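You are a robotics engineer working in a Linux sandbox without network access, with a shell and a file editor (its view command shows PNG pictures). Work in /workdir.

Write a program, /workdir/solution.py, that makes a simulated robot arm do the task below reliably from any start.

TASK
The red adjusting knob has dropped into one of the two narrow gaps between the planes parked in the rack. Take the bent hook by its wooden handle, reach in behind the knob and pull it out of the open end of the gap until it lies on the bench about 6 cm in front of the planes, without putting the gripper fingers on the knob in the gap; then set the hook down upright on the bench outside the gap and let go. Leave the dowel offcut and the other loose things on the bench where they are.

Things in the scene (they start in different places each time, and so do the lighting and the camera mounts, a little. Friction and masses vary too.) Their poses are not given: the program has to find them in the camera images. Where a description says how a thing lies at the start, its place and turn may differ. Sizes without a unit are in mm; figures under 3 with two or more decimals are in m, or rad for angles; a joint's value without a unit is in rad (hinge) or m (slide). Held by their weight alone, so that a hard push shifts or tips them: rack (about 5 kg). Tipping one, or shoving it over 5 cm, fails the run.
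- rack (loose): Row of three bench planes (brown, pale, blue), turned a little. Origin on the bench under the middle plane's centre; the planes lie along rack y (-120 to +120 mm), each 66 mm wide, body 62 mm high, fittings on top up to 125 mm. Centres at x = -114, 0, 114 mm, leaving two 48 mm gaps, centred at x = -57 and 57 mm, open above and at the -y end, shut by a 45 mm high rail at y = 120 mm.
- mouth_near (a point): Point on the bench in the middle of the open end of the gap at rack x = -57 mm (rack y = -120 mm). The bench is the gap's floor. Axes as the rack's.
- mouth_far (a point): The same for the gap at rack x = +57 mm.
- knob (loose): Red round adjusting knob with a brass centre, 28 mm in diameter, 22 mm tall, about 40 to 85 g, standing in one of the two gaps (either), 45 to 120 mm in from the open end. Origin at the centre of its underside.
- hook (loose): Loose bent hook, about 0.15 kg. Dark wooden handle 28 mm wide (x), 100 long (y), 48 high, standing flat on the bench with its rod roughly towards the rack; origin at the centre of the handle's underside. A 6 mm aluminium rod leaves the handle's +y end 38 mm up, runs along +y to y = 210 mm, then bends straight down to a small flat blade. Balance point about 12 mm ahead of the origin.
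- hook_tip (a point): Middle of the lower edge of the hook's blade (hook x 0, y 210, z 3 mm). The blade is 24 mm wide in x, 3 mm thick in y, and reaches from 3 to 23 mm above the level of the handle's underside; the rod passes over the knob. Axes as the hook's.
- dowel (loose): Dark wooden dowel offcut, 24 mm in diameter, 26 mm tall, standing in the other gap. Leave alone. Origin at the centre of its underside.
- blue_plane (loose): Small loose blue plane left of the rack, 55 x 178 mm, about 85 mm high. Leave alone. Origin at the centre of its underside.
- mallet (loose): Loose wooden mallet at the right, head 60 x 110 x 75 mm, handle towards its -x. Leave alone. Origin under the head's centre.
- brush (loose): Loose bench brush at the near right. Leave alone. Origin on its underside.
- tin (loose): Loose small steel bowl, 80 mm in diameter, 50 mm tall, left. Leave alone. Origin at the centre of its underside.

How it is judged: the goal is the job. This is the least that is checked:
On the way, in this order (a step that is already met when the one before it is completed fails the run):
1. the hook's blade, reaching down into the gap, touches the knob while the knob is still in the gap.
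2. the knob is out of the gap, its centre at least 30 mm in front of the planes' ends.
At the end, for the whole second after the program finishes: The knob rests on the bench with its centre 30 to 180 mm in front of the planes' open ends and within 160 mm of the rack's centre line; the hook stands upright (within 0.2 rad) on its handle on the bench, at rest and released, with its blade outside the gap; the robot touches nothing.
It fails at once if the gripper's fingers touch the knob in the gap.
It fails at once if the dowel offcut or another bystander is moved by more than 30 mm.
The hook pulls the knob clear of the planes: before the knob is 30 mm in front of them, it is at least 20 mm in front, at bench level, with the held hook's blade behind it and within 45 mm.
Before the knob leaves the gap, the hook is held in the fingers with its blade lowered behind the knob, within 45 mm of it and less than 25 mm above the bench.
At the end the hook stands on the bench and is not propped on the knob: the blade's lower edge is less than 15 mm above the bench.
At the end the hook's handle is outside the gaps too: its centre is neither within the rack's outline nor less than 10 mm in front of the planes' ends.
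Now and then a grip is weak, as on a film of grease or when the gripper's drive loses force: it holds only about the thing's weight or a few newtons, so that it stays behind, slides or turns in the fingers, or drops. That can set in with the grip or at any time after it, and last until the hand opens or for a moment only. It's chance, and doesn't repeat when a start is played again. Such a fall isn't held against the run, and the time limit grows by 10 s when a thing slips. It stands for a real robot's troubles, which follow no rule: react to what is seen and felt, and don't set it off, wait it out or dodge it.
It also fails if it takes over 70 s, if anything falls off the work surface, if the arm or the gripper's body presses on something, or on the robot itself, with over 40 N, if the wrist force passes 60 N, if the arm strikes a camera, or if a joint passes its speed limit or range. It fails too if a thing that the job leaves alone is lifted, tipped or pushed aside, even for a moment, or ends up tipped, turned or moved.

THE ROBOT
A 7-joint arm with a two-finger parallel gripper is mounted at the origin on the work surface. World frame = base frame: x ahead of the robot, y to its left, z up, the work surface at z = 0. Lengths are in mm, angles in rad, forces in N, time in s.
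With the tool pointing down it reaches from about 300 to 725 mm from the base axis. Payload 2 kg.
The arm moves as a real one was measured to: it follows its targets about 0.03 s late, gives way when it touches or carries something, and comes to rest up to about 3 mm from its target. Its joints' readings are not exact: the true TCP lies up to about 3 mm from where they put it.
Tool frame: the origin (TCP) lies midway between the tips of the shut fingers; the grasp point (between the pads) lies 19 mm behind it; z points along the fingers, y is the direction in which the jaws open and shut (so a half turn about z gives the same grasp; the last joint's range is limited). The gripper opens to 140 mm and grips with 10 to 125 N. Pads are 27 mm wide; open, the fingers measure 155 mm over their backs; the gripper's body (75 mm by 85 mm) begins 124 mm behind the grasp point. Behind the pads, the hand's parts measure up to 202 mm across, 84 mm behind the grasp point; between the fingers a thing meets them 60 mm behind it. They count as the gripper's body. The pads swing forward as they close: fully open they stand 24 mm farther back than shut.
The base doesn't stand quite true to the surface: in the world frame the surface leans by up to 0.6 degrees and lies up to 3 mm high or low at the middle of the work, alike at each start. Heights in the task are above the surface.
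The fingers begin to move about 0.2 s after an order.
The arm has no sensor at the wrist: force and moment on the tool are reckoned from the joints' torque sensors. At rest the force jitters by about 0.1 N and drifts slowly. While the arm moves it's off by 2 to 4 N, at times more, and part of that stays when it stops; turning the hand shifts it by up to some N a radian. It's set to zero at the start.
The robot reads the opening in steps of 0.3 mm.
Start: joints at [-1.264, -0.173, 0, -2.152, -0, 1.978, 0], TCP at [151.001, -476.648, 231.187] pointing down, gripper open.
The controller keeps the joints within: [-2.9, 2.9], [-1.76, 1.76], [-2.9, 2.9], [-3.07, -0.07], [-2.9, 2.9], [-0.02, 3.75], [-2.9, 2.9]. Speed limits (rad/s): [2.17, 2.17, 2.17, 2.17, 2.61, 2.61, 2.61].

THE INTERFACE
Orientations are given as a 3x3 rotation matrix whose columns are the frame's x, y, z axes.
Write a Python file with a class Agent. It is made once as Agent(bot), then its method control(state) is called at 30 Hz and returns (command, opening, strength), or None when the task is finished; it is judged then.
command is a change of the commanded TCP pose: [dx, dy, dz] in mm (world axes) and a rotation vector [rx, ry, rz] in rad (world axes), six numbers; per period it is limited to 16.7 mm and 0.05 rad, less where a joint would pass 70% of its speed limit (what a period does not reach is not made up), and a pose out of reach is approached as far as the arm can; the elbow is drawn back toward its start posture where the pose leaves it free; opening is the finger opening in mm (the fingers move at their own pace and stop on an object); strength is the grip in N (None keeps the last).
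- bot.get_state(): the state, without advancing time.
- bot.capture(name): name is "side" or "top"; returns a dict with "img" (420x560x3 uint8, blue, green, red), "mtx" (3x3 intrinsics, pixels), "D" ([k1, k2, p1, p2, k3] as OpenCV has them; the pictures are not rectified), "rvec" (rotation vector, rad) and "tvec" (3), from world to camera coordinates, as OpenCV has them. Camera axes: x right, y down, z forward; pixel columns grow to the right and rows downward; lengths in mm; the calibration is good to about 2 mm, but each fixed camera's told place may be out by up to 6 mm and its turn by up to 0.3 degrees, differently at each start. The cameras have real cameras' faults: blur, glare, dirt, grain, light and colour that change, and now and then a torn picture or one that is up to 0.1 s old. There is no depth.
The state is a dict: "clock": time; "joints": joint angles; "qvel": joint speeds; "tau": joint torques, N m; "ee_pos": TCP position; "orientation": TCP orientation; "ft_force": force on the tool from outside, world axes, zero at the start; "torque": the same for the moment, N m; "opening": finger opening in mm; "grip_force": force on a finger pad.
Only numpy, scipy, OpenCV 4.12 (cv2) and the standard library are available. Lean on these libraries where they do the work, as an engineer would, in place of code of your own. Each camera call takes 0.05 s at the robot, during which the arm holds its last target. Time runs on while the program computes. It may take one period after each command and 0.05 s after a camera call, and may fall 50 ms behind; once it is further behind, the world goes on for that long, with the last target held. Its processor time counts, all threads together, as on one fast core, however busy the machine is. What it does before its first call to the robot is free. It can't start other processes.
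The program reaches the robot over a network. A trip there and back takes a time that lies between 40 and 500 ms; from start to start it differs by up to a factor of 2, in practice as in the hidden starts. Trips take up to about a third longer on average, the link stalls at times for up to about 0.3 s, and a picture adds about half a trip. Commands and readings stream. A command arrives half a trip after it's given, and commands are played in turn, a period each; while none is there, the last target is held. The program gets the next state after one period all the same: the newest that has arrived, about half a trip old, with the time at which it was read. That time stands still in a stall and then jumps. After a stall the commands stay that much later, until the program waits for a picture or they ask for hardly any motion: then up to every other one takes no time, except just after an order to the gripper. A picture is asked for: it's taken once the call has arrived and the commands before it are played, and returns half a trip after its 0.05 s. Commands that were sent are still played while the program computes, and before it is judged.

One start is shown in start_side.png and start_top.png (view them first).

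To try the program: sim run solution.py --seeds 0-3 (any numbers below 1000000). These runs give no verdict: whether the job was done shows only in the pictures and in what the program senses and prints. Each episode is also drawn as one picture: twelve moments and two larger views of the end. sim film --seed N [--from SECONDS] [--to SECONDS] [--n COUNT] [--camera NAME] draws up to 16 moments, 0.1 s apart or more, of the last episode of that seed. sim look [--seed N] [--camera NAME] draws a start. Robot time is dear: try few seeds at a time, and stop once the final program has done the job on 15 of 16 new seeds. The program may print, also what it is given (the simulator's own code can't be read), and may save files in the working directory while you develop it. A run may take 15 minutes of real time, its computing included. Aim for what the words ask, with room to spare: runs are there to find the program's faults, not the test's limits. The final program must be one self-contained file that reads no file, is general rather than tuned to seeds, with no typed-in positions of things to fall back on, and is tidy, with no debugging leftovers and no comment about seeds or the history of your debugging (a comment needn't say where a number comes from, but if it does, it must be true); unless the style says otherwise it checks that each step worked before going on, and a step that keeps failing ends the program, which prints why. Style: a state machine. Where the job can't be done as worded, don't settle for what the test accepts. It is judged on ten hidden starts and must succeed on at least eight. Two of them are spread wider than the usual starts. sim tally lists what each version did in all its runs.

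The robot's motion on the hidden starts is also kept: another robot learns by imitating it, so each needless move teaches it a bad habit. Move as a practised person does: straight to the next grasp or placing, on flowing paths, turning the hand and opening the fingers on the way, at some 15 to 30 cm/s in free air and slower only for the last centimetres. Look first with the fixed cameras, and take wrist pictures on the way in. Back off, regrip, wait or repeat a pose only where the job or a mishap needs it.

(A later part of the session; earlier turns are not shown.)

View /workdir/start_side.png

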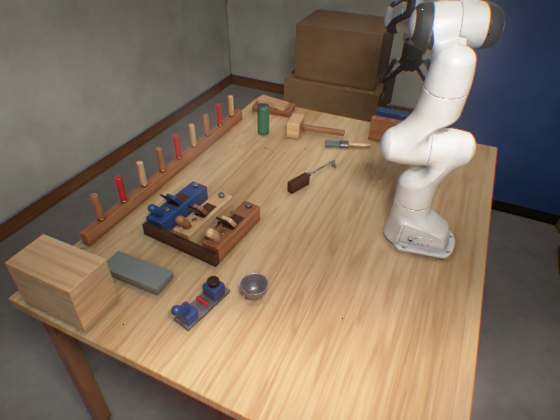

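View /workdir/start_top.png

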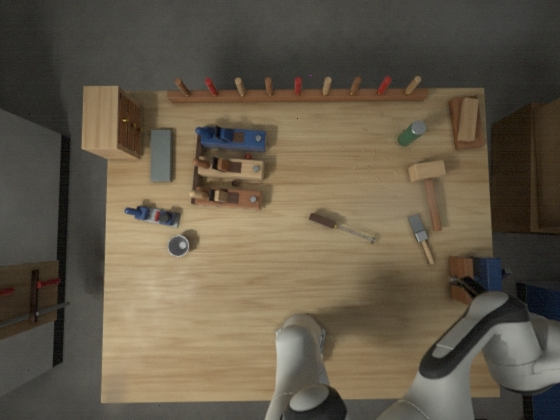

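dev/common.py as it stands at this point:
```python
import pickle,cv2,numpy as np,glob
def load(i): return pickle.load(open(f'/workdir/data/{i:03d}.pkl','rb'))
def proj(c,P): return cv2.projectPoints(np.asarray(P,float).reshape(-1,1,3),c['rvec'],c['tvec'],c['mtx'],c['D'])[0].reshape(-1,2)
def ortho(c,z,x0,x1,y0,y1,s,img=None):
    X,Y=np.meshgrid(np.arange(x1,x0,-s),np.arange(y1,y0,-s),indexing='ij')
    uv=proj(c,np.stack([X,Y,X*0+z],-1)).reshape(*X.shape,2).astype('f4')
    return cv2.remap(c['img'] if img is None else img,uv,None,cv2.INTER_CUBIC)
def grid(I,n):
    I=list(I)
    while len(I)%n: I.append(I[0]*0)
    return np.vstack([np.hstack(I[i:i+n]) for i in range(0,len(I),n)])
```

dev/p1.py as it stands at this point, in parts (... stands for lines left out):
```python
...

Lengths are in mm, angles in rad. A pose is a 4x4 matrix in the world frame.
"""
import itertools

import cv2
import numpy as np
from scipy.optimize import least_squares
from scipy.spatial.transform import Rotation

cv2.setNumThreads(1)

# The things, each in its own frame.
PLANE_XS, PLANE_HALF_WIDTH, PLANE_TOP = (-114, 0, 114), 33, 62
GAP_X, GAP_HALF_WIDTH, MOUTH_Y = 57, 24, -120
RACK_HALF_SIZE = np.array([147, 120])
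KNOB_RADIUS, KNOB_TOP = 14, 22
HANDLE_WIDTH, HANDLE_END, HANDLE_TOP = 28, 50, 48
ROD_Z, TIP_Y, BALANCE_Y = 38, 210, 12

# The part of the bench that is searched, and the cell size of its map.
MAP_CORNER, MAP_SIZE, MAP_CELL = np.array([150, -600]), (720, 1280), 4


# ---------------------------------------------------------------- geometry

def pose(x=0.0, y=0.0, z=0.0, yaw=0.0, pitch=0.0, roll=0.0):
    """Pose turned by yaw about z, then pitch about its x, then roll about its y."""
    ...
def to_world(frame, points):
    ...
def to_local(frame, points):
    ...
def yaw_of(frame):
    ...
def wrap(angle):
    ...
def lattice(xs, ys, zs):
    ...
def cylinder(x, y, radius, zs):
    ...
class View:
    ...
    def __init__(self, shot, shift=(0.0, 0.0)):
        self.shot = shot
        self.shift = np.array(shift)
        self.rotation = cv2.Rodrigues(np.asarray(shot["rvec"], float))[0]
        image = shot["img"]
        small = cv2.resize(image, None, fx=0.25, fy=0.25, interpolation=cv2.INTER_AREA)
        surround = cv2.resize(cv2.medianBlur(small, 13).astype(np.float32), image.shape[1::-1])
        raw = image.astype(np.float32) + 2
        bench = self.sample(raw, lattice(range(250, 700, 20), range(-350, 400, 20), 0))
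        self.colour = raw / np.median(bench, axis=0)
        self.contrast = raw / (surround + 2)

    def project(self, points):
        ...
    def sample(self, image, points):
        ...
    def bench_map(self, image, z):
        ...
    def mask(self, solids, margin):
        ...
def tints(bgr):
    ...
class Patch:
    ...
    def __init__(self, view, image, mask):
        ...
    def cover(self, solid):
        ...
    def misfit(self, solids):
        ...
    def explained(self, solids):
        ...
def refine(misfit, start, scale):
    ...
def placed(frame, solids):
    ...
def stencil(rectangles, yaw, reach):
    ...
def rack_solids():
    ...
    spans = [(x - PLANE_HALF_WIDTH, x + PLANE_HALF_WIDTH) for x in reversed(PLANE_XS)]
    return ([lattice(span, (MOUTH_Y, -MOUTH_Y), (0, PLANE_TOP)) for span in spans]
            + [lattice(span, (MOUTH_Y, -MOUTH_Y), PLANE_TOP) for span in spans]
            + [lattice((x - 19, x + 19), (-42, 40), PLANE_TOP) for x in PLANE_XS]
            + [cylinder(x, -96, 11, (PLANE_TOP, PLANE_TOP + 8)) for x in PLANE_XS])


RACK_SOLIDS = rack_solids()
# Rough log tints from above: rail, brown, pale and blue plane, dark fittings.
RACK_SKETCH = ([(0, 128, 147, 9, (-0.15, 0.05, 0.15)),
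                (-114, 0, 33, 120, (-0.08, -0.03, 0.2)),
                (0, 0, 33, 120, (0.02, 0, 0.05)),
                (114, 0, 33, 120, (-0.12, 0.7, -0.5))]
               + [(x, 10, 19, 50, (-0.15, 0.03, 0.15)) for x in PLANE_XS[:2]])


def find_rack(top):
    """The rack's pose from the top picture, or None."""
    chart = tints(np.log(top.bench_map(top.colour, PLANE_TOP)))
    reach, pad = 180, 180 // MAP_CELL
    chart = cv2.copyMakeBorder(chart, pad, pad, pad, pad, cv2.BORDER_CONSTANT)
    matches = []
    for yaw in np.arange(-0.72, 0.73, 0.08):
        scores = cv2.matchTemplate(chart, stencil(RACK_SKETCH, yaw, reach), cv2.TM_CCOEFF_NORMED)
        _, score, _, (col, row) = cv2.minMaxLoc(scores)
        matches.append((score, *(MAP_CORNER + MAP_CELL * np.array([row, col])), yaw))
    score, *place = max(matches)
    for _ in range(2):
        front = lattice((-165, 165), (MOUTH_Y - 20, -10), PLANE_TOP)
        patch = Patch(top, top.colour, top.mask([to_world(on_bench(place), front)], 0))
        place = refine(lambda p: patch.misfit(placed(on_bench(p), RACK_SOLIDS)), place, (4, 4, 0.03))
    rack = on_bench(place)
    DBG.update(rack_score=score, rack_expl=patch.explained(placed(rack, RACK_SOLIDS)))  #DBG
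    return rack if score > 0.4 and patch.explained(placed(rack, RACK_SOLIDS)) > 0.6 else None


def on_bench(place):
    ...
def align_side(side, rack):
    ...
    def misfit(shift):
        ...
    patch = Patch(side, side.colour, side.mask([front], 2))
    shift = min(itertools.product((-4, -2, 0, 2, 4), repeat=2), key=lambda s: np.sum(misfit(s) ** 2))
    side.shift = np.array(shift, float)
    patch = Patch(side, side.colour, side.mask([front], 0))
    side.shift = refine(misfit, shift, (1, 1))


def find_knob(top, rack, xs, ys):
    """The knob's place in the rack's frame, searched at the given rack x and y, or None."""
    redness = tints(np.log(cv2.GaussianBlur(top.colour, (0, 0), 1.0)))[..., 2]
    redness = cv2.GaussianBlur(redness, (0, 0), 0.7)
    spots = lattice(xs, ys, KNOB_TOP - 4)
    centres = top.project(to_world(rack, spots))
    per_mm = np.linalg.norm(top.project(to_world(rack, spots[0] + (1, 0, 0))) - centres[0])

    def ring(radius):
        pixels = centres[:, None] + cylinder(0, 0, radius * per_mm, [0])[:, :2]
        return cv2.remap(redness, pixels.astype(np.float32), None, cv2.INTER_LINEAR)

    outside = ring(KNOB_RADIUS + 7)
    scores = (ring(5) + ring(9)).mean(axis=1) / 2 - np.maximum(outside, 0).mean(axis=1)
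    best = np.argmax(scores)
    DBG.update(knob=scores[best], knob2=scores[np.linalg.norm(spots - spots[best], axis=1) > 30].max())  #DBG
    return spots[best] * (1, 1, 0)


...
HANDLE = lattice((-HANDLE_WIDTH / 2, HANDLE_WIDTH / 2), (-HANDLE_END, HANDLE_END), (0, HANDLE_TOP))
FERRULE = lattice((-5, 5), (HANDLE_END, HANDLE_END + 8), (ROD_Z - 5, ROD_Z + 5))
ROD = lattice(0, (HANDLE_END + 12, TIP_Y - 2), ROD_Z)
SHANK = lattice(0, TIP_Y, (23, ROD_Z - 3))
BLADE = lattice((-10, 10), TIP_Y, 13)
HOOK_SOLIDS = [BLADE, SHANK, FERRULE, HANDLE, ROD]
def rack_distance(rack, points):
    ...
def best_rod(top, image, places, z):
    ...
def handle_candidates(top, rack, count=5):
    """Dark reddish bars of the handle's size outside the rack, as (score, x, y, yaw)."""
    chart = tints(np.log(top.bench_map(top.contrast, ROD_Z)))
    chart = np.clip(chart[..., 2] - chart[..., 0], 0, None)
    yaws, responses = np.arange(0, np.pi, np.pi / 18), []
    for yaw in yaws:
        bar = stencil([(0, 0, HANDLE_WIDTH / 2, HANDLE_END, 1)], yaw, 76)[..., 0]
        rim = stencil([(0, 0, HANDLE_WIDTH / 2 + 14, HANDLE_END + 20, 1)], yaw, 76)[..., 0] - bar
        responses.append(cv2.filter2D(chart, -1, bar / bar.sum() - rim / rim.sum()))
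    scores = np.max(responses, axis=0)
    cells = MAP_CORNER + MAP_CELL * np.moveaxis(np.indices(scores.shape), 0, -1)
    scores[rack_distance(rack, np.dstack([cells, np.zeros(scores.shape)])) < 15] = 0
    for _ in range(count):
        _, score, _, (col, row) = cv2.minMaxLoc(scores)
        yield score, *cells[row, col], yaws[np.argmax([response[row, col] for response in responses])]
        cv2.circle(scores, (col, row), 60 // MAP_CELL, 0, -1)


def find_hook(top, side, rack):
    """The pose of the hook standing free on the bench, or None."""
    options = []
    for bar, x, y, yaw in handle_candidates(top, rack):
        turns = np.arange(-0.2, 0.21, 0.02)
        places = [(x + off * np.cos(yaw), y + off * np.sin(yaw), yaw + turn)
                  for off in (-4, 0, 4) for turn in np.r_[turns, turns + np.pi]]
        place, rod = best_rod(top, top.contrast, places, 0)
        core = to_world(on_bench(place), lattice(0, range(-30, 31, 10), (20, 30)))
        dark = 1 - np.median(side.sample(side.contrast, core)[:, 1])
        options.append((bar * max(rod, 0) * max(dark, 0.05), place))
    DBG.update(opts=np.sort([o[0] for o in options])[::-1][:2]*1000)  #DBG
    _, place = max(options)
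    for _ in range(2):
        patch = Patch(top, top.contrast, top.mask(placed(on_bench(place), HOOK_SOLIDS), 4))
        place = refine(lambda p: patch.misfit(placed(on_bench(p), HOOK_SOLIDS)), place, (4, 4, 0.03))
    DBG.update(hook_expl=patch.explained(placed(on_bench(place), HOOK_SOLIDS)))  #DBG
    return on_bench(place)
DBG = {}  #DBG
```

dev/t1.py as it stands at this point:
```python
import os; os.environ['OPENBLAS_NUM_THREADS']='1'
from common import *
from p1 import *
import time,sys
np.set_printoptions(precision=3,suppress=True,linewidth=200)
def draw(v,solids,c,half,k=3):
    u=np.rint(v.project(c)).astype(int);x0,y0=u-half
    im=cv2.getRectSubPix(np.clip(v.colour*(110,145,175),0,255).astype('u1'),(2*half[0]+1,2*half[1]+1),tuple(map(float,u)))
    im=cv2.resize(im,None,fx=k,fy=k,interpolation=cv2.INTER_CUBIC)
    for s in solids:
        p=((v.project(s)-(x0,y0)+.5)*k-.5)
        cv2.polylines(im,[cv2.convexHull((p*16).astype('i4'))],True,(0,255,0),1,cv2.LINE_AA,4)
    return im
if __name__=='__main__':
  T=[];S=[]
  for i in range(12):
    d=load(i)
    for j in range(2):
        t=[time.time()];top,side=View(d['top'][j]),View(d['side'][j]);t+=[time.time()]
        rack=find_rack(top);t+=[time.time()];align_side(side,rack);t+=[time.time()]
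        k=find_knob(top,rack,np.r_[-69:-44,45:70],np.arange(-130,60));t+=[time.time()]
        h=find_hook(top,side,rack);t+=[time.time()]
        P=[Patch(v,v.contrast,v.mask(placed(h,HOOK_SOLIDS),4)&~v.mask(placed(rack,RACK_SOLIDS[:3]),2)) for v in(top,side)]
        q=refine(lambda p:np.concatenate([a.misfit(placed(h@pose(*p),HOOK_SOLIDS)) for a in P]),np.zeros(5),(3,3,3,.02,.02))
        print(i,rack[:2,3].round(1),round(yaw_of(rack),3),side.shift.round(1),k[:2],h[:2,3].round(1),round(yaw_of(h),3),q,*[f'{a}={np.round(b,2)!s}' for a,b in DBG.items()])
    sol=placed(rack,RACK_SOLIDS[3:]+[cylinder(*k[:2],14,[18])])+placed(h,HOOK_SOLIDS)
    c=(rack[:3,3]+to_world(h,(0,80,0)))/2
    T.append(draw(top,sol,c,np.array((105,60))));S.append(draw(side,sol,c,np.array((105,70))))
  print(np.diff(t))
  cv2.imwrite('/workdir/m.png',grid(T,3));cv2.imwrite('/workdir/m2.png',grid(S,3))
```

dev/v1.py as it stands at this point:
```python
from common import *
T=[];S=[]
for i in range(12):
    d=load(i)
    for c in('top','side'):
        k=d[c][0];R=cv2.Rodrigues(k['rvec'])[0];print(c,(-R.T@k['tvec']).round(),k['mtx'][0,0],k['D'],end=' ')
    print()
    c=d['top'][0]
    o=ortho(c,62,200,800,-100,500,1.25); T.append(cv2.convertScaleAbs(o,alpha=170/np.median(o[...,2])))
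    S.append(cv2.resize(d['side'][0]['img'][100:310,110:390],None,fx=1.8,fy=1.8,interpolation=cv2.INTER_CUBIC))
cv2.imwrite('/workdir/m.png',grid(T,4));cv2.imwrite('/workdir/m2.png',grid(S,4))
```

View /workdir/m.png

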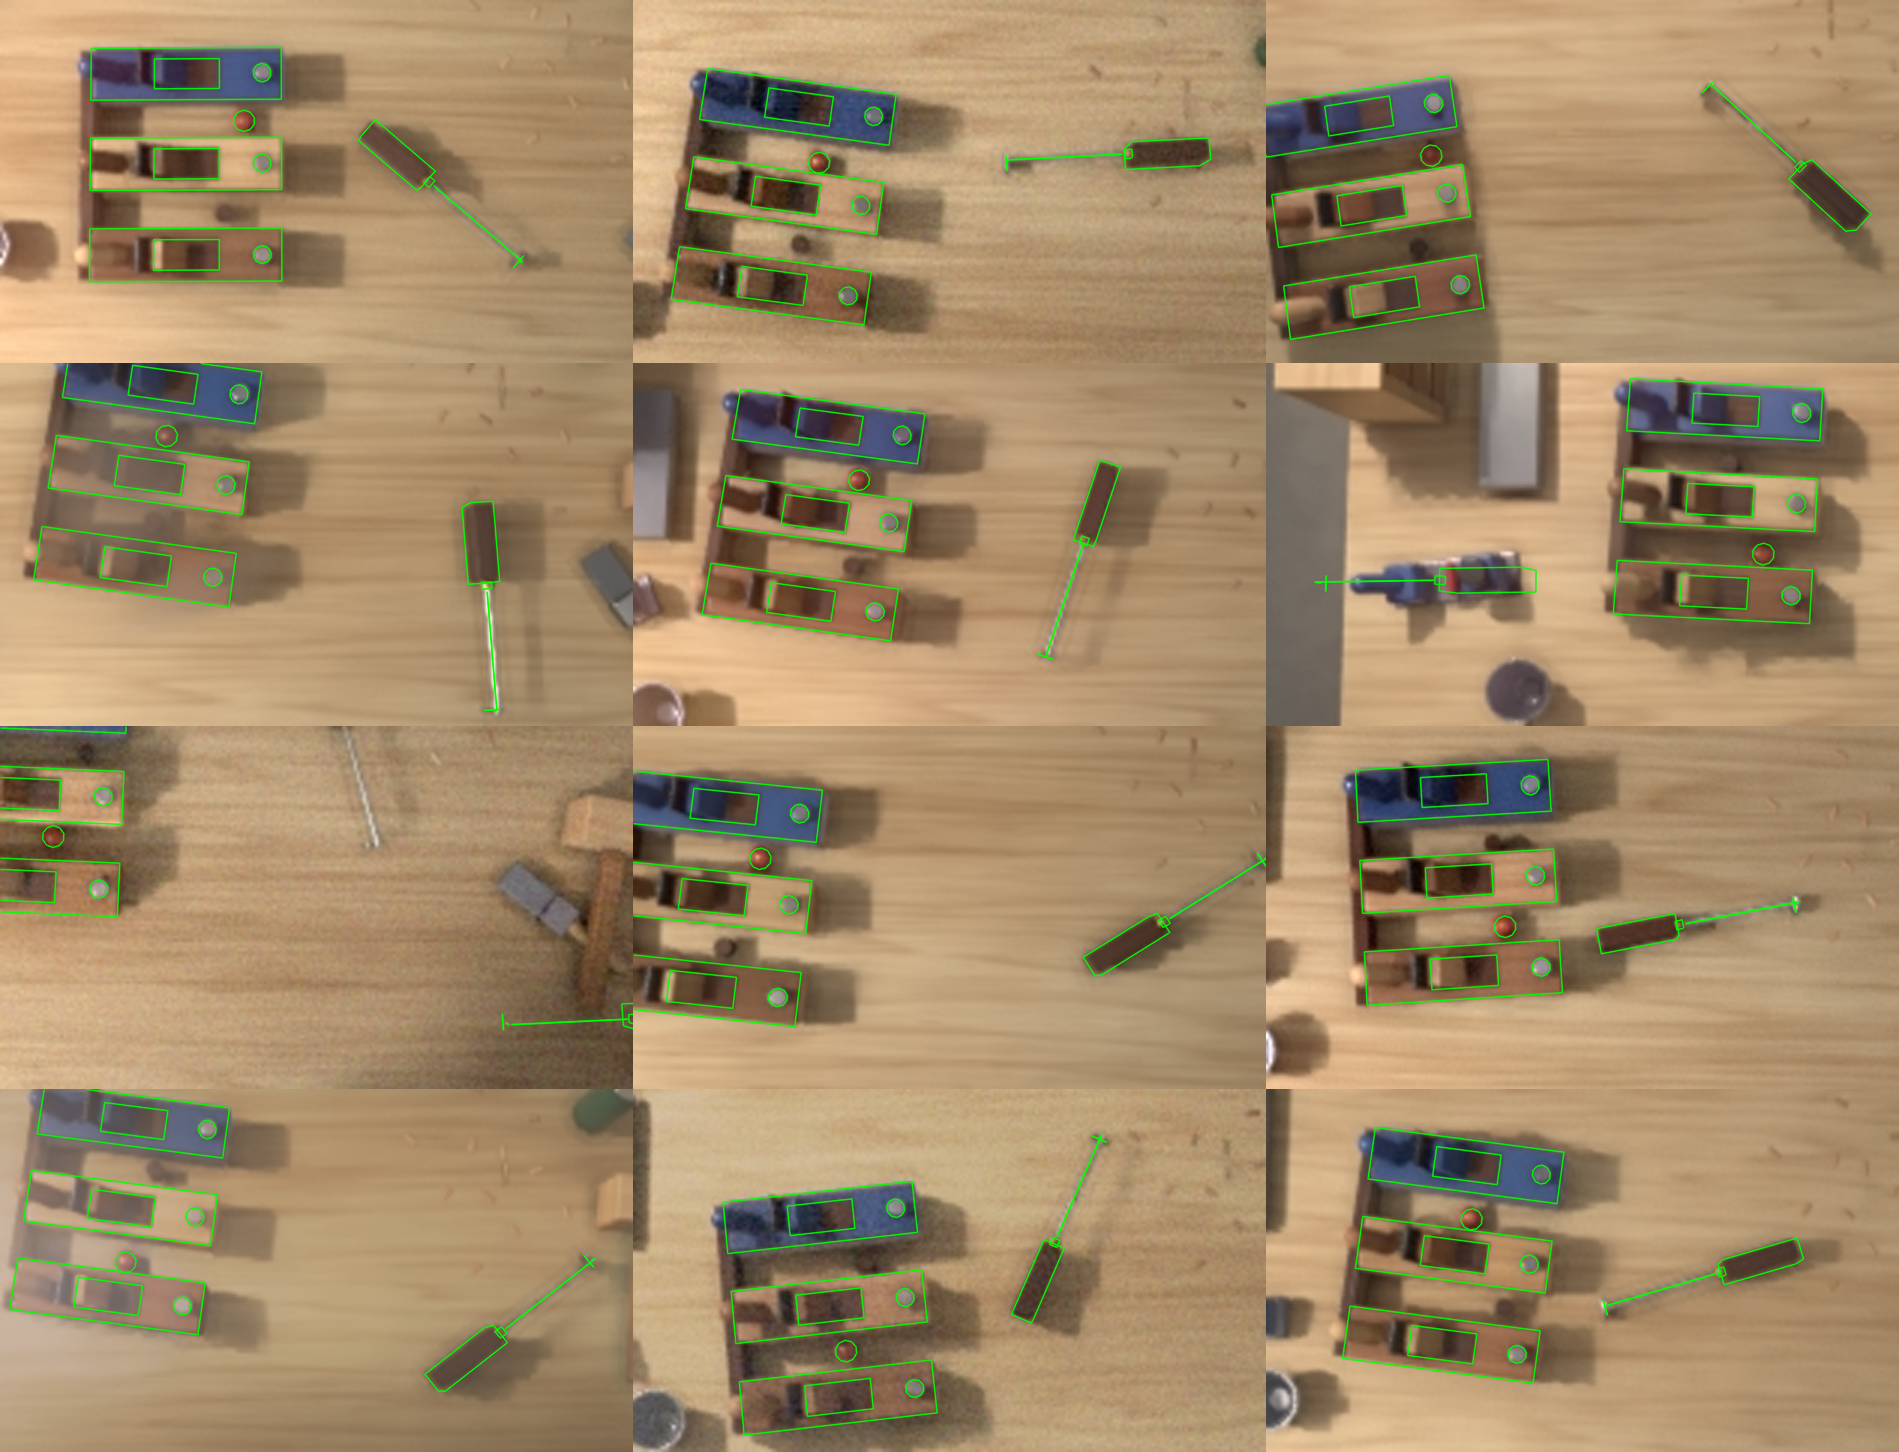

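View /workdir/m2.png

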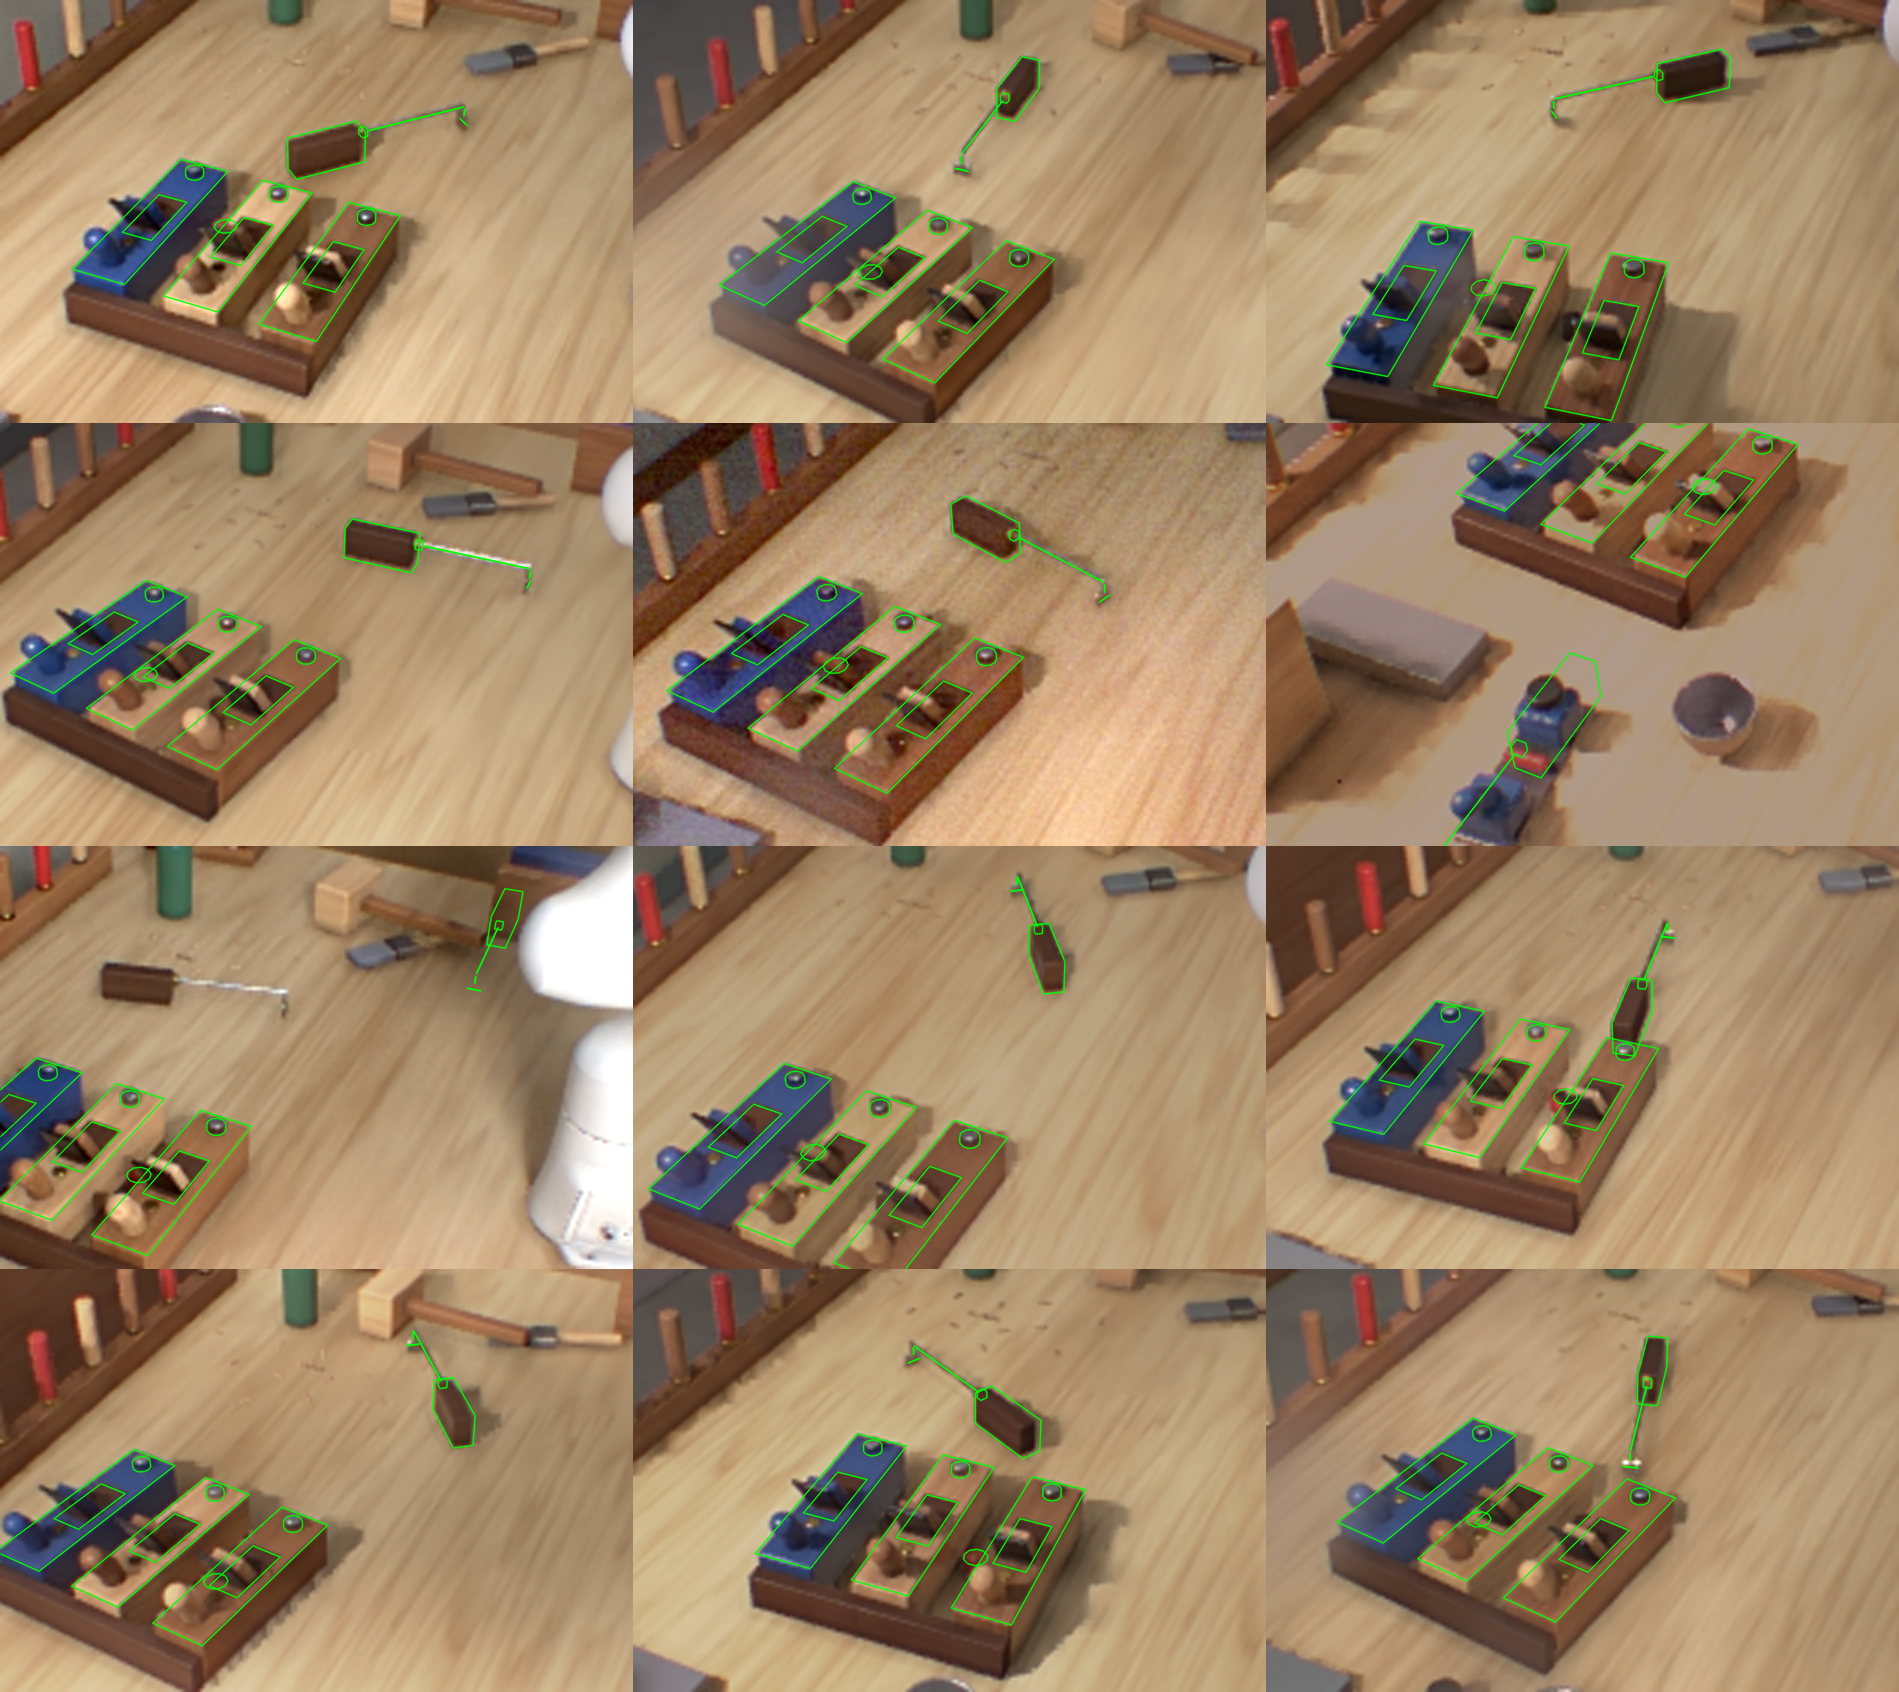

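```bash
cd /workdir; python3 - <<'E'
s=open('dev/p1.py').read()
s=s.replace("MAP_CORNER, MAP_SIZE, MAP_CELL = np.array([150, -600]), (720, 1280), 4",
'''MAP_CORNER, MAP_SIZE, MAP_CELL = np.array([120, -600]), (760, 1240), 4

# The robot.
PERIOD = 1 / 30
FAST, STEADY, SLOW = 260, 150, 70      # mm/s in free air, in the gap, and near contact
TURN_RATE = 1.3                        # rad/s
WRIST_RANGE = 2.6                      # use of the last joint, short of its limit
REACH = (230, 790)                     # where a handle is looked for, from the base axis
OPEN, GRIP_STRENGTH = 72, 35
FORCE_LIMIT = 18                       # a larger change of force stops a move

# The job.
GRIP_Z, HOVER_Z = 11, 100              # TCP heights
CARRY_LIFT, ENTER_LIFT, PULL_LIFT = 15, 32, 4    # heights of the handle's underside
STANDOFF = 35                          # blade in front of the planes while it is sighted
OVERREACH = 32                         # blade behind the knob's centre when it is lowered
KNOB_GOAL, KNOB_TOLERANCE = 60, 18     # knob's centre in front of the planes
EASE_OFF = 5                           # blade parts from the knob as the hook is set down
MAX_FAILURES = 4                       # of any one step''')
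s=s.replace("reach, pad = 180, 180 // MAP_CELL","reach, pad = 180, 60 // MAP_CELL")
s=s.replace("matches.append((score, *(MAP_CORNER + MAP_CELL * np.array([row, col])), yaw))","matches.append((score, *(MAP_CORNER + reach + MAP_CELL * (np.array([row, col]) - pad)), yaw))")
s=s.replace("np.arange(-0.72, 0.73, 0.08)","np.arange(-0.72, 0.73, 0.12)")
s=s.replace("        self.rotation = cv2.Rodrigues(np.asarray(shot[\"rvec\"], float))[0]\n","")
s=s.replace("    return spots[best] * (1, 1, 0)","    return spots[best] * (1, 1, 0) if scores[best] > least else None, scores[best]")
s=s.replace('''def find_knob(top, rack, xs, ys):
    """The knob's place in the rack's frame, searched at the given rack x and y, or None."""''','''GAP_SPOTS = lattice(np.r_[-12:13] + [[-GAP_X], [GAP_X]], range(MOUTH_Y - 14, 90), KNOB_TOP - 4)
FRONT_SPOTS = lattice(range(-130, 131, 2), range(MOUTH_Y - 130, MOUTH_Y - 14, 2), KNOB_TOP - 4)


def find_knob(top, rack, spots, least):
    """The spot (rack frame) with the clearest red disc, None if fainter than least; and its score."""''')
s=s.replace("    spots = lattice(xs, ys, KNOB_TOP - 4)\n","")
s=s.replace("count=5","count=8")
s=s.replace("""    for _ in range(count):
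""","""    radius = np.linalg.norm(cells, axis=-1)
    scores[(radius < REACH[0]) | (radius > REACH[1])] = 0
    for _ in range(count):
""")
a=s.index("    _, place = max(options)");
s=s[:a]+'''    for _, place in sorted(options, reverse=True)[:3]:
        for _ in range(2):
            patch = Patch(top, top.contrast, top.mask(placed(on_bench(place), HOOK_SOLIDS), 4)
                          > top.mask(placed(rack, PLANE_BODIES), 1))
            place = refine(lambda p: patch.misfit(placed(on_bench(p), HOOK_SOLIDS)), place, (4, 4, 0.03))
        DBG.update(hook_expl=patch.explained(placed(on_bench(place), HOOK_SOLIDS)))  #DBG
        if patch.explained(placed(on_bench(place), HOOK_SOLIDS)) > 0.42:
            return on_bench(place)
    return None


def bare_bench(view, hook):
    """The view's colours with the hook painted out: later pictures are divided by it."""
    hidden = view.mask(placed(hook, HOOK_SOLIDS), 3)[..., None]
    return np.where(hidden, view.colour / view.contrast, cv2.GaussianBlur(view.colour, (0, 0), 0.5))


def sight_hook(views, backdrops, rack, expected):
    """The pose of a hook that is under the hand and near the expected pose, or None."""
    images = [(view.colour + 0.1) / (backdrop + 0.1) for view, backdrop in zip(views, backdrops)]
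    top, side = views
    places = [(*to_world(expected, (off, 0, 0))[:2], yaw_of(expected) + turn)
              for off in range(-24, 25, 2) for turn in np.arange(-0.06, 0.061, 0.02)]
    (x, y, yaw), rod = best_rod(top, images[0], places, expected[2, 3])
    DBG.update(rod=rod)  #DBG
    start = pose(x, y, expected[2, 3], yaw)
    patch = Patch(top, images[0], top.mask([to_world(start, lattice(0, (110, TIP_Y + 30), ROD_Z))], 5))
    misfit = lambda p: patch.misfit(placed(start @ pose(p[0], p[1], 0, p[2]), [BLADE, ROD]))
    slide = min(range(-40, 41, 4), key=lambda d: np.sum(misfit((0, d, 0)) ** 2))
    p = refine(misfit, (0, slide, 0), (2, 3, 0.02))
    return start @ pose(p[0], p[1], 0, p[2])


# ---------------------------------------------------------------- planning

HOOK_MIDDLE = (TIP_Y - HANDLE_END) / 2
HOOK_OUTLINE = np.vstack([lattice((-14, 14), (-HANDLE_END, HANDLE_END, TIP_Y), 0),
                          lattice((-35, 35), BALANCE_Y, 0),        # the fingers
                          lattice(0, range(80, TIP_Y, 30), 0)])


def clearance_map(top, rack, hook):
    """For each map cell, the distance to the nearest loose thing."""
    tint = cv2.GaussianBlur(tints(np.log(top.contrast)), (0, 0), 1.2)
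    marked = ((np.hypot(tint[..., 1], tint[..., 2]) > 0.075) | (tint[..., 0] > 0.04)).astype(np.uint8)
    marked[(top.mask(placed(hook, HOOK_SOLIDS), 5) | top.mask(placed(rack, PLANE_BODIES), 16)) > 0] = 0
    marked = cv2.morphologyEx(marked, cv2.MORPH_OPEN, np.ones((4, 4), np.uint8))
    return MAP_CELL * cv2.distanceTransform(1 - top.bench_map(marked, 20), cv2.DIST_L2, 3)


def plan_sweep(hook, goal, rack, clearance):
    """A short curve of hook places (x, y, yaw) to the goal, clear of the rack and the loose things."""
    first, last = (to_world(frame, (0, HOOK_MIDDLE, 0))[:2] @ (1, 1j) for frame in (hook, goal))
    outline = HOOK_OUTLINE[:, :2] @ (1, 1j)
    turn = wrap(yaw_of(goal) - yaw_of(hook))
    turns = [turn] + ([turn - np.sign(turn) * 2 * np.pi] if abs(turn) > 2.6 else [])
    t = np.linspace(0, 1, 25)
    timings = (t, t ** 1.5, t ** 2.5, 1 - (1 - t) ** 1.5, 1 - (1 - t) ** 2.5)
    bends = lattice(range(-75, 76, 25), range(-75, 76, 25), 0)[:, :2] @ (1, 1j)
    plans = []
    for turn, timing, bend in itertools.product(turns, timings, bends):
        yaw = yaw_of(hook) + turn * timing
        heading = np.exp(1j * yaw)
        origin = first + (last - first) * t + 4 * t * (1 - t) * bend - 1j * HOOK_MIDDLE * heading
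        swept = origin[:, None] + heading[:, None] * outline
        points = np.dstack([swept.real, swept.imag, np.zeros(swept.shape)])
        cells = np.moveaxis((points[..., :2] - MAP_CORNER) / MAP_CELL, -1, 0)
        cost = np.maximum(abs(np.diff(origin)) / FAST, abs(np.diff(yaw)) / TURN_RATE).sum()
        cost += 0.5 * abs(np.diff(origin)).sum() / FAST
        for distances, wanted in ((rack_distance(rack, points), 30),
                                  (map_coordinates(clearance, cells, order=1), 50)):
            cost += np.mean(np.maximum(wanted - distances.min(axis=1), 0) ** 2) / 20
        plans.append((cost, np.column_stack([origin.real, origin.imag, yaw])))
    return min(plans, key=lambda plan: plan[0])[1]


def wrist_angle(x, y, yaw):
    """About where the last joint stands when the hand is at this place."""
    return np.arctan2(y, x) - yaw + np.pi / 2


def choose_hand_yaw(sweep, current):
    """The nearest hand yaw across the handle from which the wrist can make the whole sweep."""
    def cost(shift):
        excess = abs(wrist_angle(*(sweep + (0, 0, shift)).T)).max() - WRIST_RANGE
        return max(excess, 0), abs(sweep[0, 2] + shift - current)
    return sweep[0, 2] + min(np.pi * np.arange(-3, 4), key=cost)


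def trajectory(start, legs):
    """One place (x, y, z, yaw) per period along (place, speed) legs, with corners and ends eased."""
    places = np.array([start] + [place for place, _ in legs], float)
    steps = np.diff(places, axis=0)
    durations = np.maximum(np.linalg.norm(steps[:, :3], axis=1) / [speed for _, speed in legs],
                           abs(steps[:, 3]) / TURN_RATE)
    times = np.r_[0, np.cumsum(durations + 1e-6)]
    window = np.hanning(13)[1:-1]
    ticks = PERIOD * np.arange(1 - len(window), np.ceil(times[-1] / PERIOD) + len(window))
    return np.column_stack([np.convolve(np.interp(ticks, times, column), window / window.sum(), "valid")
                            for column in places.T])


# ---------------------------------------------------------------- the state machine

class Agent:
    def __init__(self, bot):
        self.bot = bot
        self.state = bot.get_state()
        self.opening = self.state["opening"]
        self.target = self.hand()
        self.commands = self.run()

    def control(self, state):
        self.state = state
        return next(self.commands, None)

    def hand(self):
        x, y, z = self.state["ee_pos"]
        yaw = yaw_of(self.state["orientation"]) + np.pi / 2
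        rough = wrist_angle(x, y, 0) - self.state["joints"][6]
        return np.array([x, y, z, rough + wrap(yaw - rough)])

    def command(self, step=(0, 0, 0, 0)):
        self.target = self.target + step
        return [*step[:3], 0, 0, step[3]], self.opening, GRIP_STRENGTH

    def move(self, legs):
        for step in np.diff(trajectory(self.target, legs), axis=0):
            yield self.command(step)

    def wait(self, t):
        for _ in range(int(t*30)): yield self.command()

    def hand_for(self, hook):
        hand = hook @ np.linalg.inv(self.held)
        return np.r_[hand[:3, 3], self.target[3] + wrap(yaw_of(hand) - self.target[3])]

    def run(self):
        top, side = View(self.bot.capture("top")), View(self.bot.capture("side"))
        rack = find_rack(top); align_side(side, rack)
        knob, sc = find_knob(top, rack, GAP_SPOTS, 0.03)
        hook = find_hook(top, side, rack)
        backs = [bare_bench(v, hook) for v in (top, side)]
        gap = np.sign(knob[0]) * GAP_X
        lane = gap + np.clip((knob[0] - gap) / 2, -4, 4)
        at = lambda y, z: rack @ pose(lane, y - TIP_Y, z)
        sweep = plan_sweep(hook, at(MOUTH_Y - STANDOFF, 0), rack, clearance_map(top, rack, hook))
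        yaw = choose_hand_yaw(sweep, self.target[3])
        x, y, _ = to_world(hook, (0, BALANCE_Y, 0))
        self.opening = OPEN
        yield from self.move([((x, y, HOVER_Z, yaw), FAST), ((x, y, 40, yaw), STEADY), ((x, y, GRIP_Z, yaw), SLOW)])
        self.opening = 0
        yield from self.wait(1.5)
        self.held = np.linalg.inv(pose(*self.target)) @ hook
        legs = [(self.target + (0, 0, CARRY_LIFT, 0), SLOW)]
        for i, p in enumerate(sweep):
            h = pose(p[0], p[1], np.interp(i, (16, 24), (CARRY_LIFT, ENTER_LIFT)), p[2]) @ np.linalg.inv(self.held)
            legs.append((np.r_[h[:3, 3], yaw + p[2] - sweep[0, 2]], FAST))
        yield from self.move(legs)
        views = View(self.bot.capture("side"), side.shift), View(self.bot.capture("top"))
        yield self.command()
        exp = pose(*self.target) @ self.held
        seen = sight_hook(views[::-1], backs, rack, exp)
        print("seen-exp tip", to_local(exp, to_world(seen, (0, TIP_Y, 0))) - (0, TIP_Y, 0), yaw_of(seen) - yaw_of(exp), "track", self.hand() - self.target, DBG)
        self.held = np.linalg.inv(pose(*self.target)) @ seen
        H = lambda y, z: self.hand_for(at(y, z))
        end = MOUTH_Y - KNOB_GOAL + KNOB_RADIUS + 1.5
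        yield from self.move([(H(MOUTH_Y - 15, ENTER_LIFT), SLOW), (H(knob[1] + OVERREACH, ENTER_LIFT), STEADY), (H(knob[1] + OVERREACH, PULL_LIFT), SLOW)])
        self.bot.capture("side"); self.bot.capture("top")
        yield from self.move([(H(knob[1] + 10, PULL_LIFT), SLOW), (H(end + 15, PULL_LIFT), 120), (H(end, PULL_LIFT), SLOW)])
        yield from self.move([(H(end + EASE_OFF, -1), SLOW)])
        self.bot.capture("side"); t = View(self.bot.capture("top"))
        print("knob", knob, find_knob(t, rack, np.vstack([GAP_SPOTS, FRONT_SPOTS]), 0.03))
        self.opening = OPEN
        yield from self.wait(1)
        yield from self.move([(self.target + (0, 0, 100, 0), FAST)])
        self.bot.capture("side"); self.bot.capture("top")
DBG = {}  #DBG
'''
s=s.replace("RACK_SOLIDS = rack_solids()\n","RACK_SOLIDS = rack_solids()\nPLANE_BODIES = RACK_SOLIDS[:3]\n")
s=s.replace("from scipy.optimize","from scipy.ndimage import map_coordinates\nfrom scipy.optimize")
open('dev/p2.py','w').write(s)
E
cat > dev/logtail.py <<'E'

import pickle,os
np.set_printoptions(precision=3,suppress=True,linewidth=200,legacy='1.25')
_Base=Agent
class _Bot:
    def __init__(s,bot,log): s.b=bot; s.log=log
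    def get_state(s): return s.b.get_state()
    def capture(s,n):
        c=s.b.capture(n); s.log['pics'].append((n,len(s.log['st']),c)); return c
class Agent(_Base):
    def __init__(s,bot):
        s.log={'pics':[],'st':[]}; s.name=os.urandom(3).hex(); print('log',s.name); s.n=0
        super().__init__(_Bot(bot,s.log))
    def control(s,st):
        r=super().control(st)
        s.log['st'].append(dict(st,target=s.target.copy(),order=s.opening,hand=s.hand(),step=getattr(s,'step_name',''),held=getattr(s,'held',None)))
        if r is None or len(s.log['st'])%45==0: pickle.dump(s.log,open(f'/workdir/logs/{s.name}.pkl','wb'))
        return r
E
cat > dev/go.sh <<'E'
#!/bin/bash
# go.sh program seeds
cd /workdir; mkdir -p logs; cat $1 dev/logtail.py $3 > dev/_run.py
sim run dev/_run.py --seeds $2 | tee dev/last.txt
awk '/^seed/{s=$2; sub(":","",s)} $1=="log"{system("mv logs/"$2".pkl logs/s"s".pkl")}' dev/last.txt
E
chmod +x dev/go.sh
cat > dev/t2.py <<'E'
import os; os.environ['OPENBLAS_NUM_THREADS']='1'
from common import *
from p2 import *
import time
T=[]
for i in range(12):
    d=load(i);top,side=View(d['top'][0]),View(d['side'][0])
    rack=find_rack(top);align_side(side,rack);k,_=find_knob(top,rack,GAP_SPOTS,.03);h=find_hook(top,side,rack)
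    t=time.time();cl=clearance_map(top,rack,h);sw=plan_sweep(h,rack@pose(k[0],-365),rack,cl);t=time.time()-t
    y=choose_hand_yaw(sw,.3)
    print(i,DBG['opts'],DBG['hook_expl'],round(t,2),y,sw[-1,2]-sw[0,2])
    im=np.clip(top.bench_map(top.colour,20)*(110,145,175),0,255).astype('u1');im[cl==0,2]=255
    im=cv2.resize(im,None,fx=2,fy=2)
    for p in sw[::2]:
        a=((to_world(on_bench(p),[(0,-50,0),(0,210,0)])[:,:2]-MAP_CORNER)/2)[:,::-1].astype(int)
        cv2.line(im,a[0],a[1],(0,255,0))
    T.append(im[::-1,::-1])
cv2.imwrite('/workdir/m.png',grid(T,3))
E
python3 dev/t2.py
```

View /workdir/m.png

```text
0 [4.21871524 0.20678175] 0.6424798185001579 0.07 2.452983999465292 -2.42498849446553
1 [3.59843695 0.59264386] 0.7349256927009051 0.08 0.07498720204510256 -0.19087485215356637
2 [2.88193417 0.15452909] 0.7158445061721078 0.08 -0.7746029704504737 0.9143817100763485
3 [13.93690985  0.15970443] 0.8722951596581208 0.08 1.6258825992474124 -1.77071128152305
4 [11.53325383  0.28830583] 0.762540914480128 0.08 1.2589204503634543 -1.385747827877647
5 [3.44885653 0.39893613] 0.6912269970095462 0.06 1.6410312069315227 -1.7058567245537517
6 [7.15609407 1.23715925] 0.7203947483081772 0.07 1.8286082337439549 -1.8585946010396945
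7 [5.64043922 0.19346926] 0.7374878005565515 0.07 0.5816877973613392 2.485570802072946
8 [10.05592104  0.        ] 0.7593833717451117 0.11 0.2178350551908559 3.0139363505877377
9 [1.310642   0.03503399] 0.6874058891611855 0.07 0.6510793579614429 2.350933899024337
10 [4.7602416  0.08086996] 0.6438307754942763 0.07 1.1318830097416113 2.095067623818041
11 [6.53260807 0.08029027] 0.7978667106950674 0.08 0.3098730190928172 -0.41400129772482774
```

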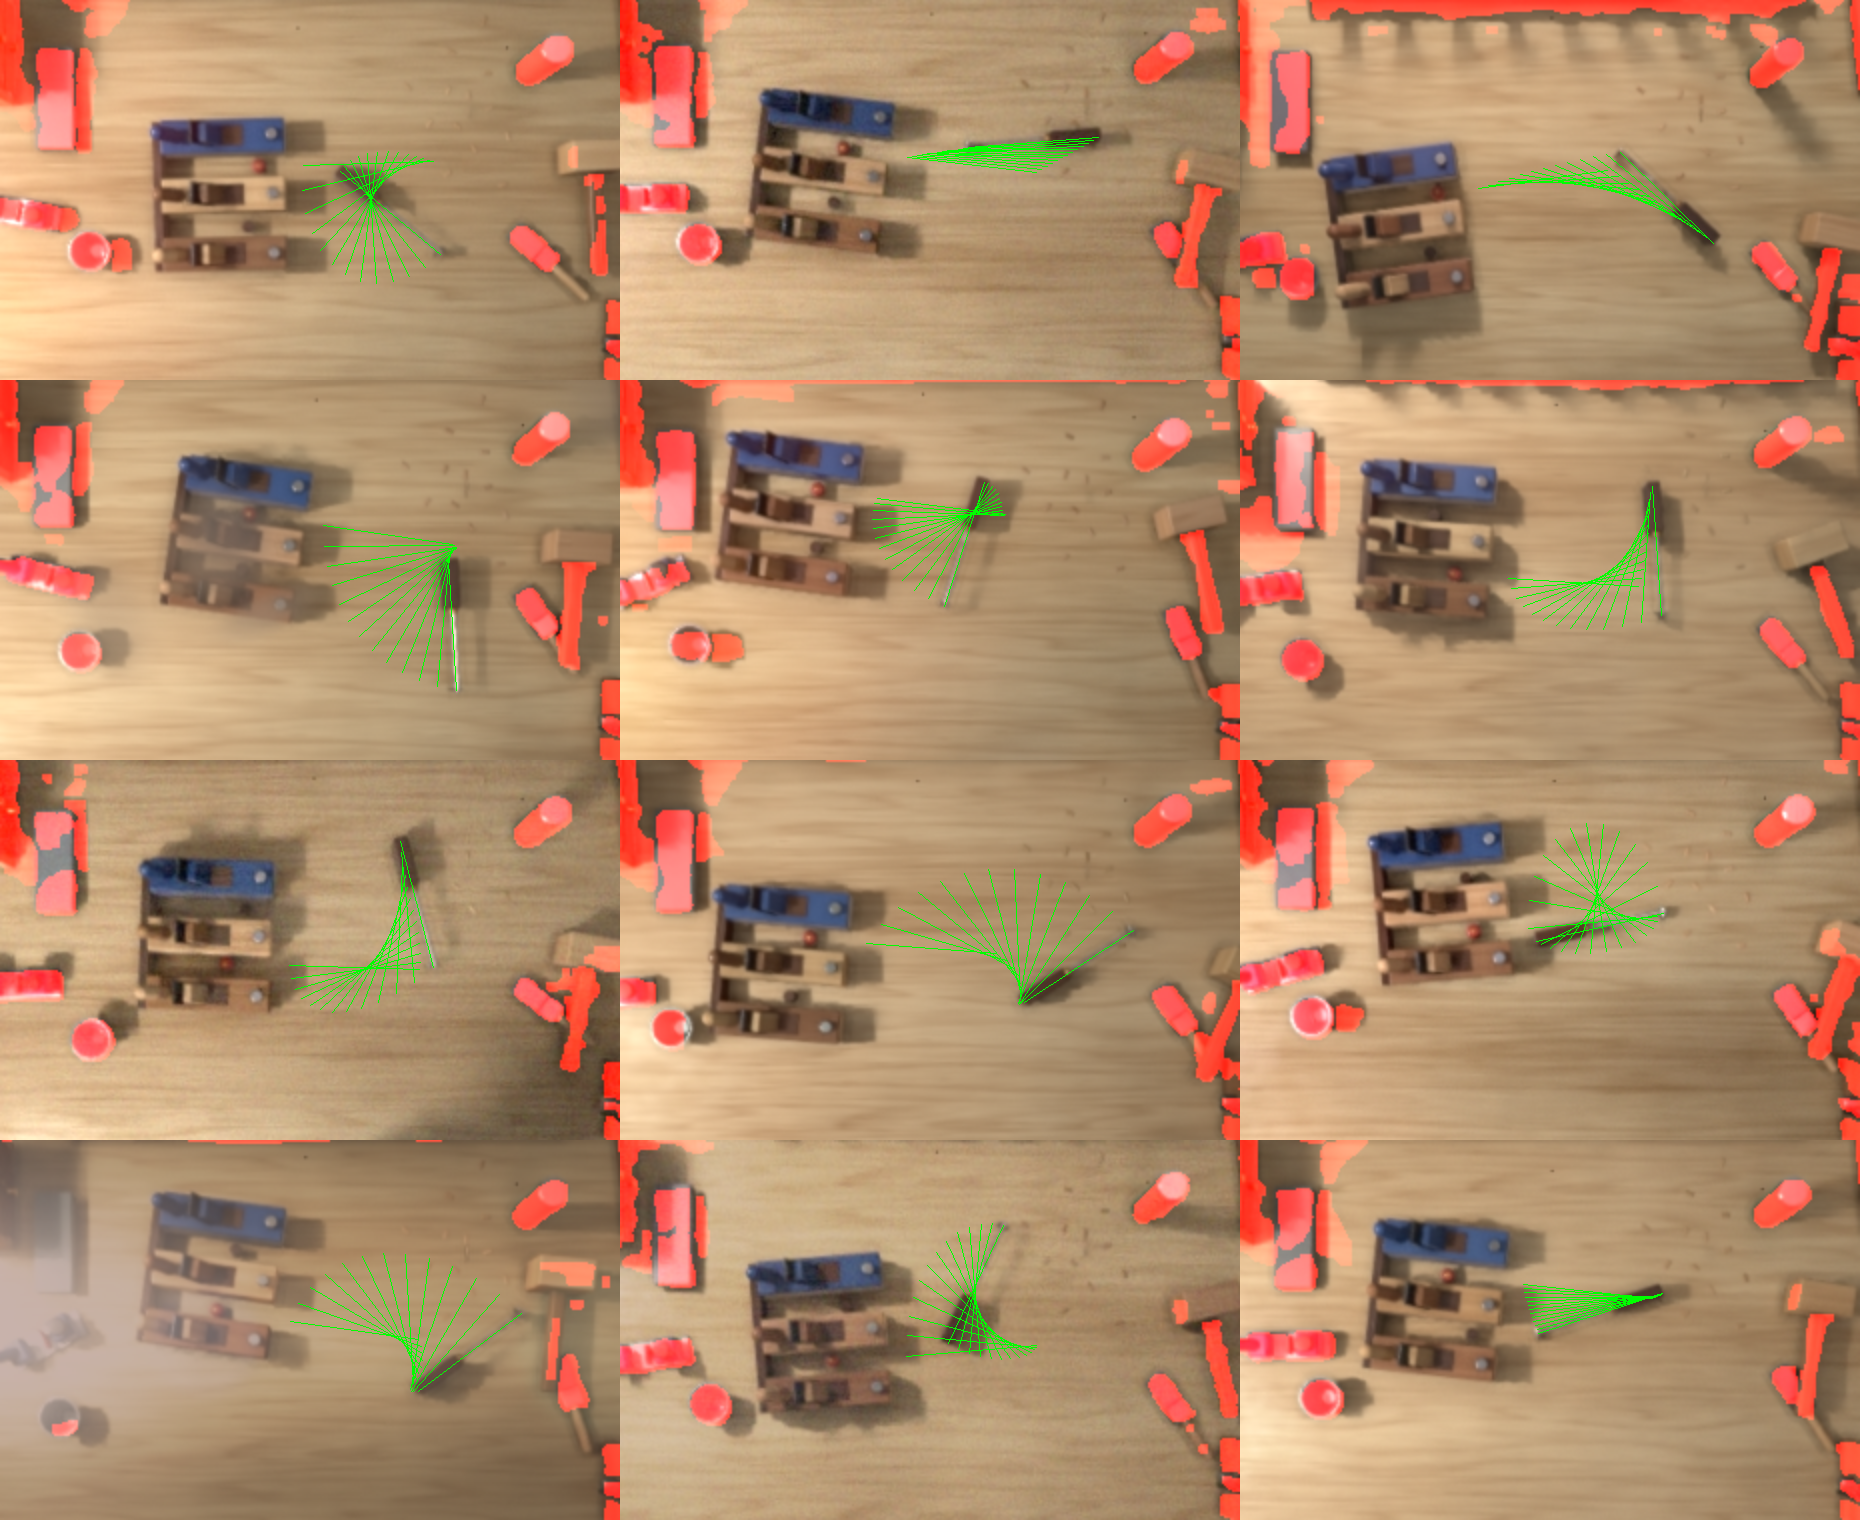

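```bash
cd /workdir; python3 - <<'E'
s=open('dev/p2.py').read()
old=s[s.index("        for distances, wanted in ((rack_d"):s.index("        plans.append((cost")]
s=s.replace(old,'''        gaps = rack_distance(rack, points)
        farthest = gaps.max(axis=1)
        # Pale wood hardly shows on the bench, so swinging out beyond both end places is shunned too.
        for intrusion in (30 - gaps.min(axis=1),
                          50 - map_coordinates(clearance, cells, order=1).min(axis=1),
                          farthest - max(farthest[0], farthest[-1] + 15)):
            cost += np.mean(np.maximum(intrusion, 0) ** 2) / 20
''')
open('dev/p2.py','w').write(s)
E
time dev/go.sh dev/p2.py 0-2; ls pics logs
```

```text
seed 0: ran (19.21 s, 0.41 s of it while the program computed)
  peaks (forces smoothed over 0.04 s; joint_speed as a share of its limit): {'wrist_N': 29.49, 'joint_speed': 0.57}
  printed:
    log 94def2
    seen-exp tip [  4.829 -59.86    0.   ] -0.644517708218041 track [ 0.378 -1.326 -0.536  0.001] {'rack_score': 0.8285965323448181, 'rack_expl': 0.8854003596957045, 'knob': 0.124114275, 'knob2': 0.0044188984, 'opts': array([13.937,  0.16 ]), 'hook_expl': 0.8722951596581208, 'rod': 0.005984254}
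    knob [59. -9.  0.] (array([59., -7.,  0.]), 0.14704922)
seed 1: ran (16.22 s, 0.34 s of it while the program computed)
  peaks (forces smoothed over 0.04 s; joint_speed as a share of its limit): {'wrist_N': 6.95, 'joint_speed': 0.5}
  printed:
    log 8dc099
    seen-exp tip [-1.886  4.415  0.   ] -0.012152988874567838 track [-0.243 -0.752 -0.311  0.002] {'rack_score': 0.7412499189376831, 'rack_expl': 0.8327179545032013, 'knob': 0.32020897, 'knob2': 0.024677489, 'opts': array([2.882, 0.155]), 'hook_expl': 0.7158445061721078, 'rod': 0.012572947}
    knob [ 56. -76.   0.] (array([  74., -178.,    0.]), 0.111313164)
seed 2: ran (18.14 s, 0.43 s of it while the program computed)
  peaks (forces smoothed over 0.04 s; joint_speed as a share of its limit): {'wrist_N': 24.8, 'joint_speed': 0.39}
  printed:
    log d9370f
    seen-exp tip [  4.883 -60.758   0.   ] -0.6432848816357176 track [-0.258 -1.641 -0.563  0.   ] {'rack_score': 0.8000949025154114, 'rack_expl': 0.7911772081543599, 'knob': 0.2903468, 'knob2': 0.061248675, 'opts': array([3.598, 0.593]), 'hook_expl': 0.7349256927009051, 'rod': 0.000420268}
    knob [ 54. -30.   0.] (array([ 55., -29.,   0.]), 0.3007584)
seed 0 drawn, picture: /workdir/pics/film_15_0.png
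seed 1 drawn, picture: /workdir/pics/film_15_1.png
seed 2 drawn, picture: /workdir/pics/film_15_2.png
3 run
logs:
s0.pkl
s1.pkl
s2.pkl

pics:
film_15_0.png
film_15_1.png
film_15_2.png
look_1.png
look_2.png
look_3.png
look_4.png
look_5.png
look_6.png
look_7.png
look_8.png

real	0m28.944s
user	0m0.063s
sys	0m0.013s
```

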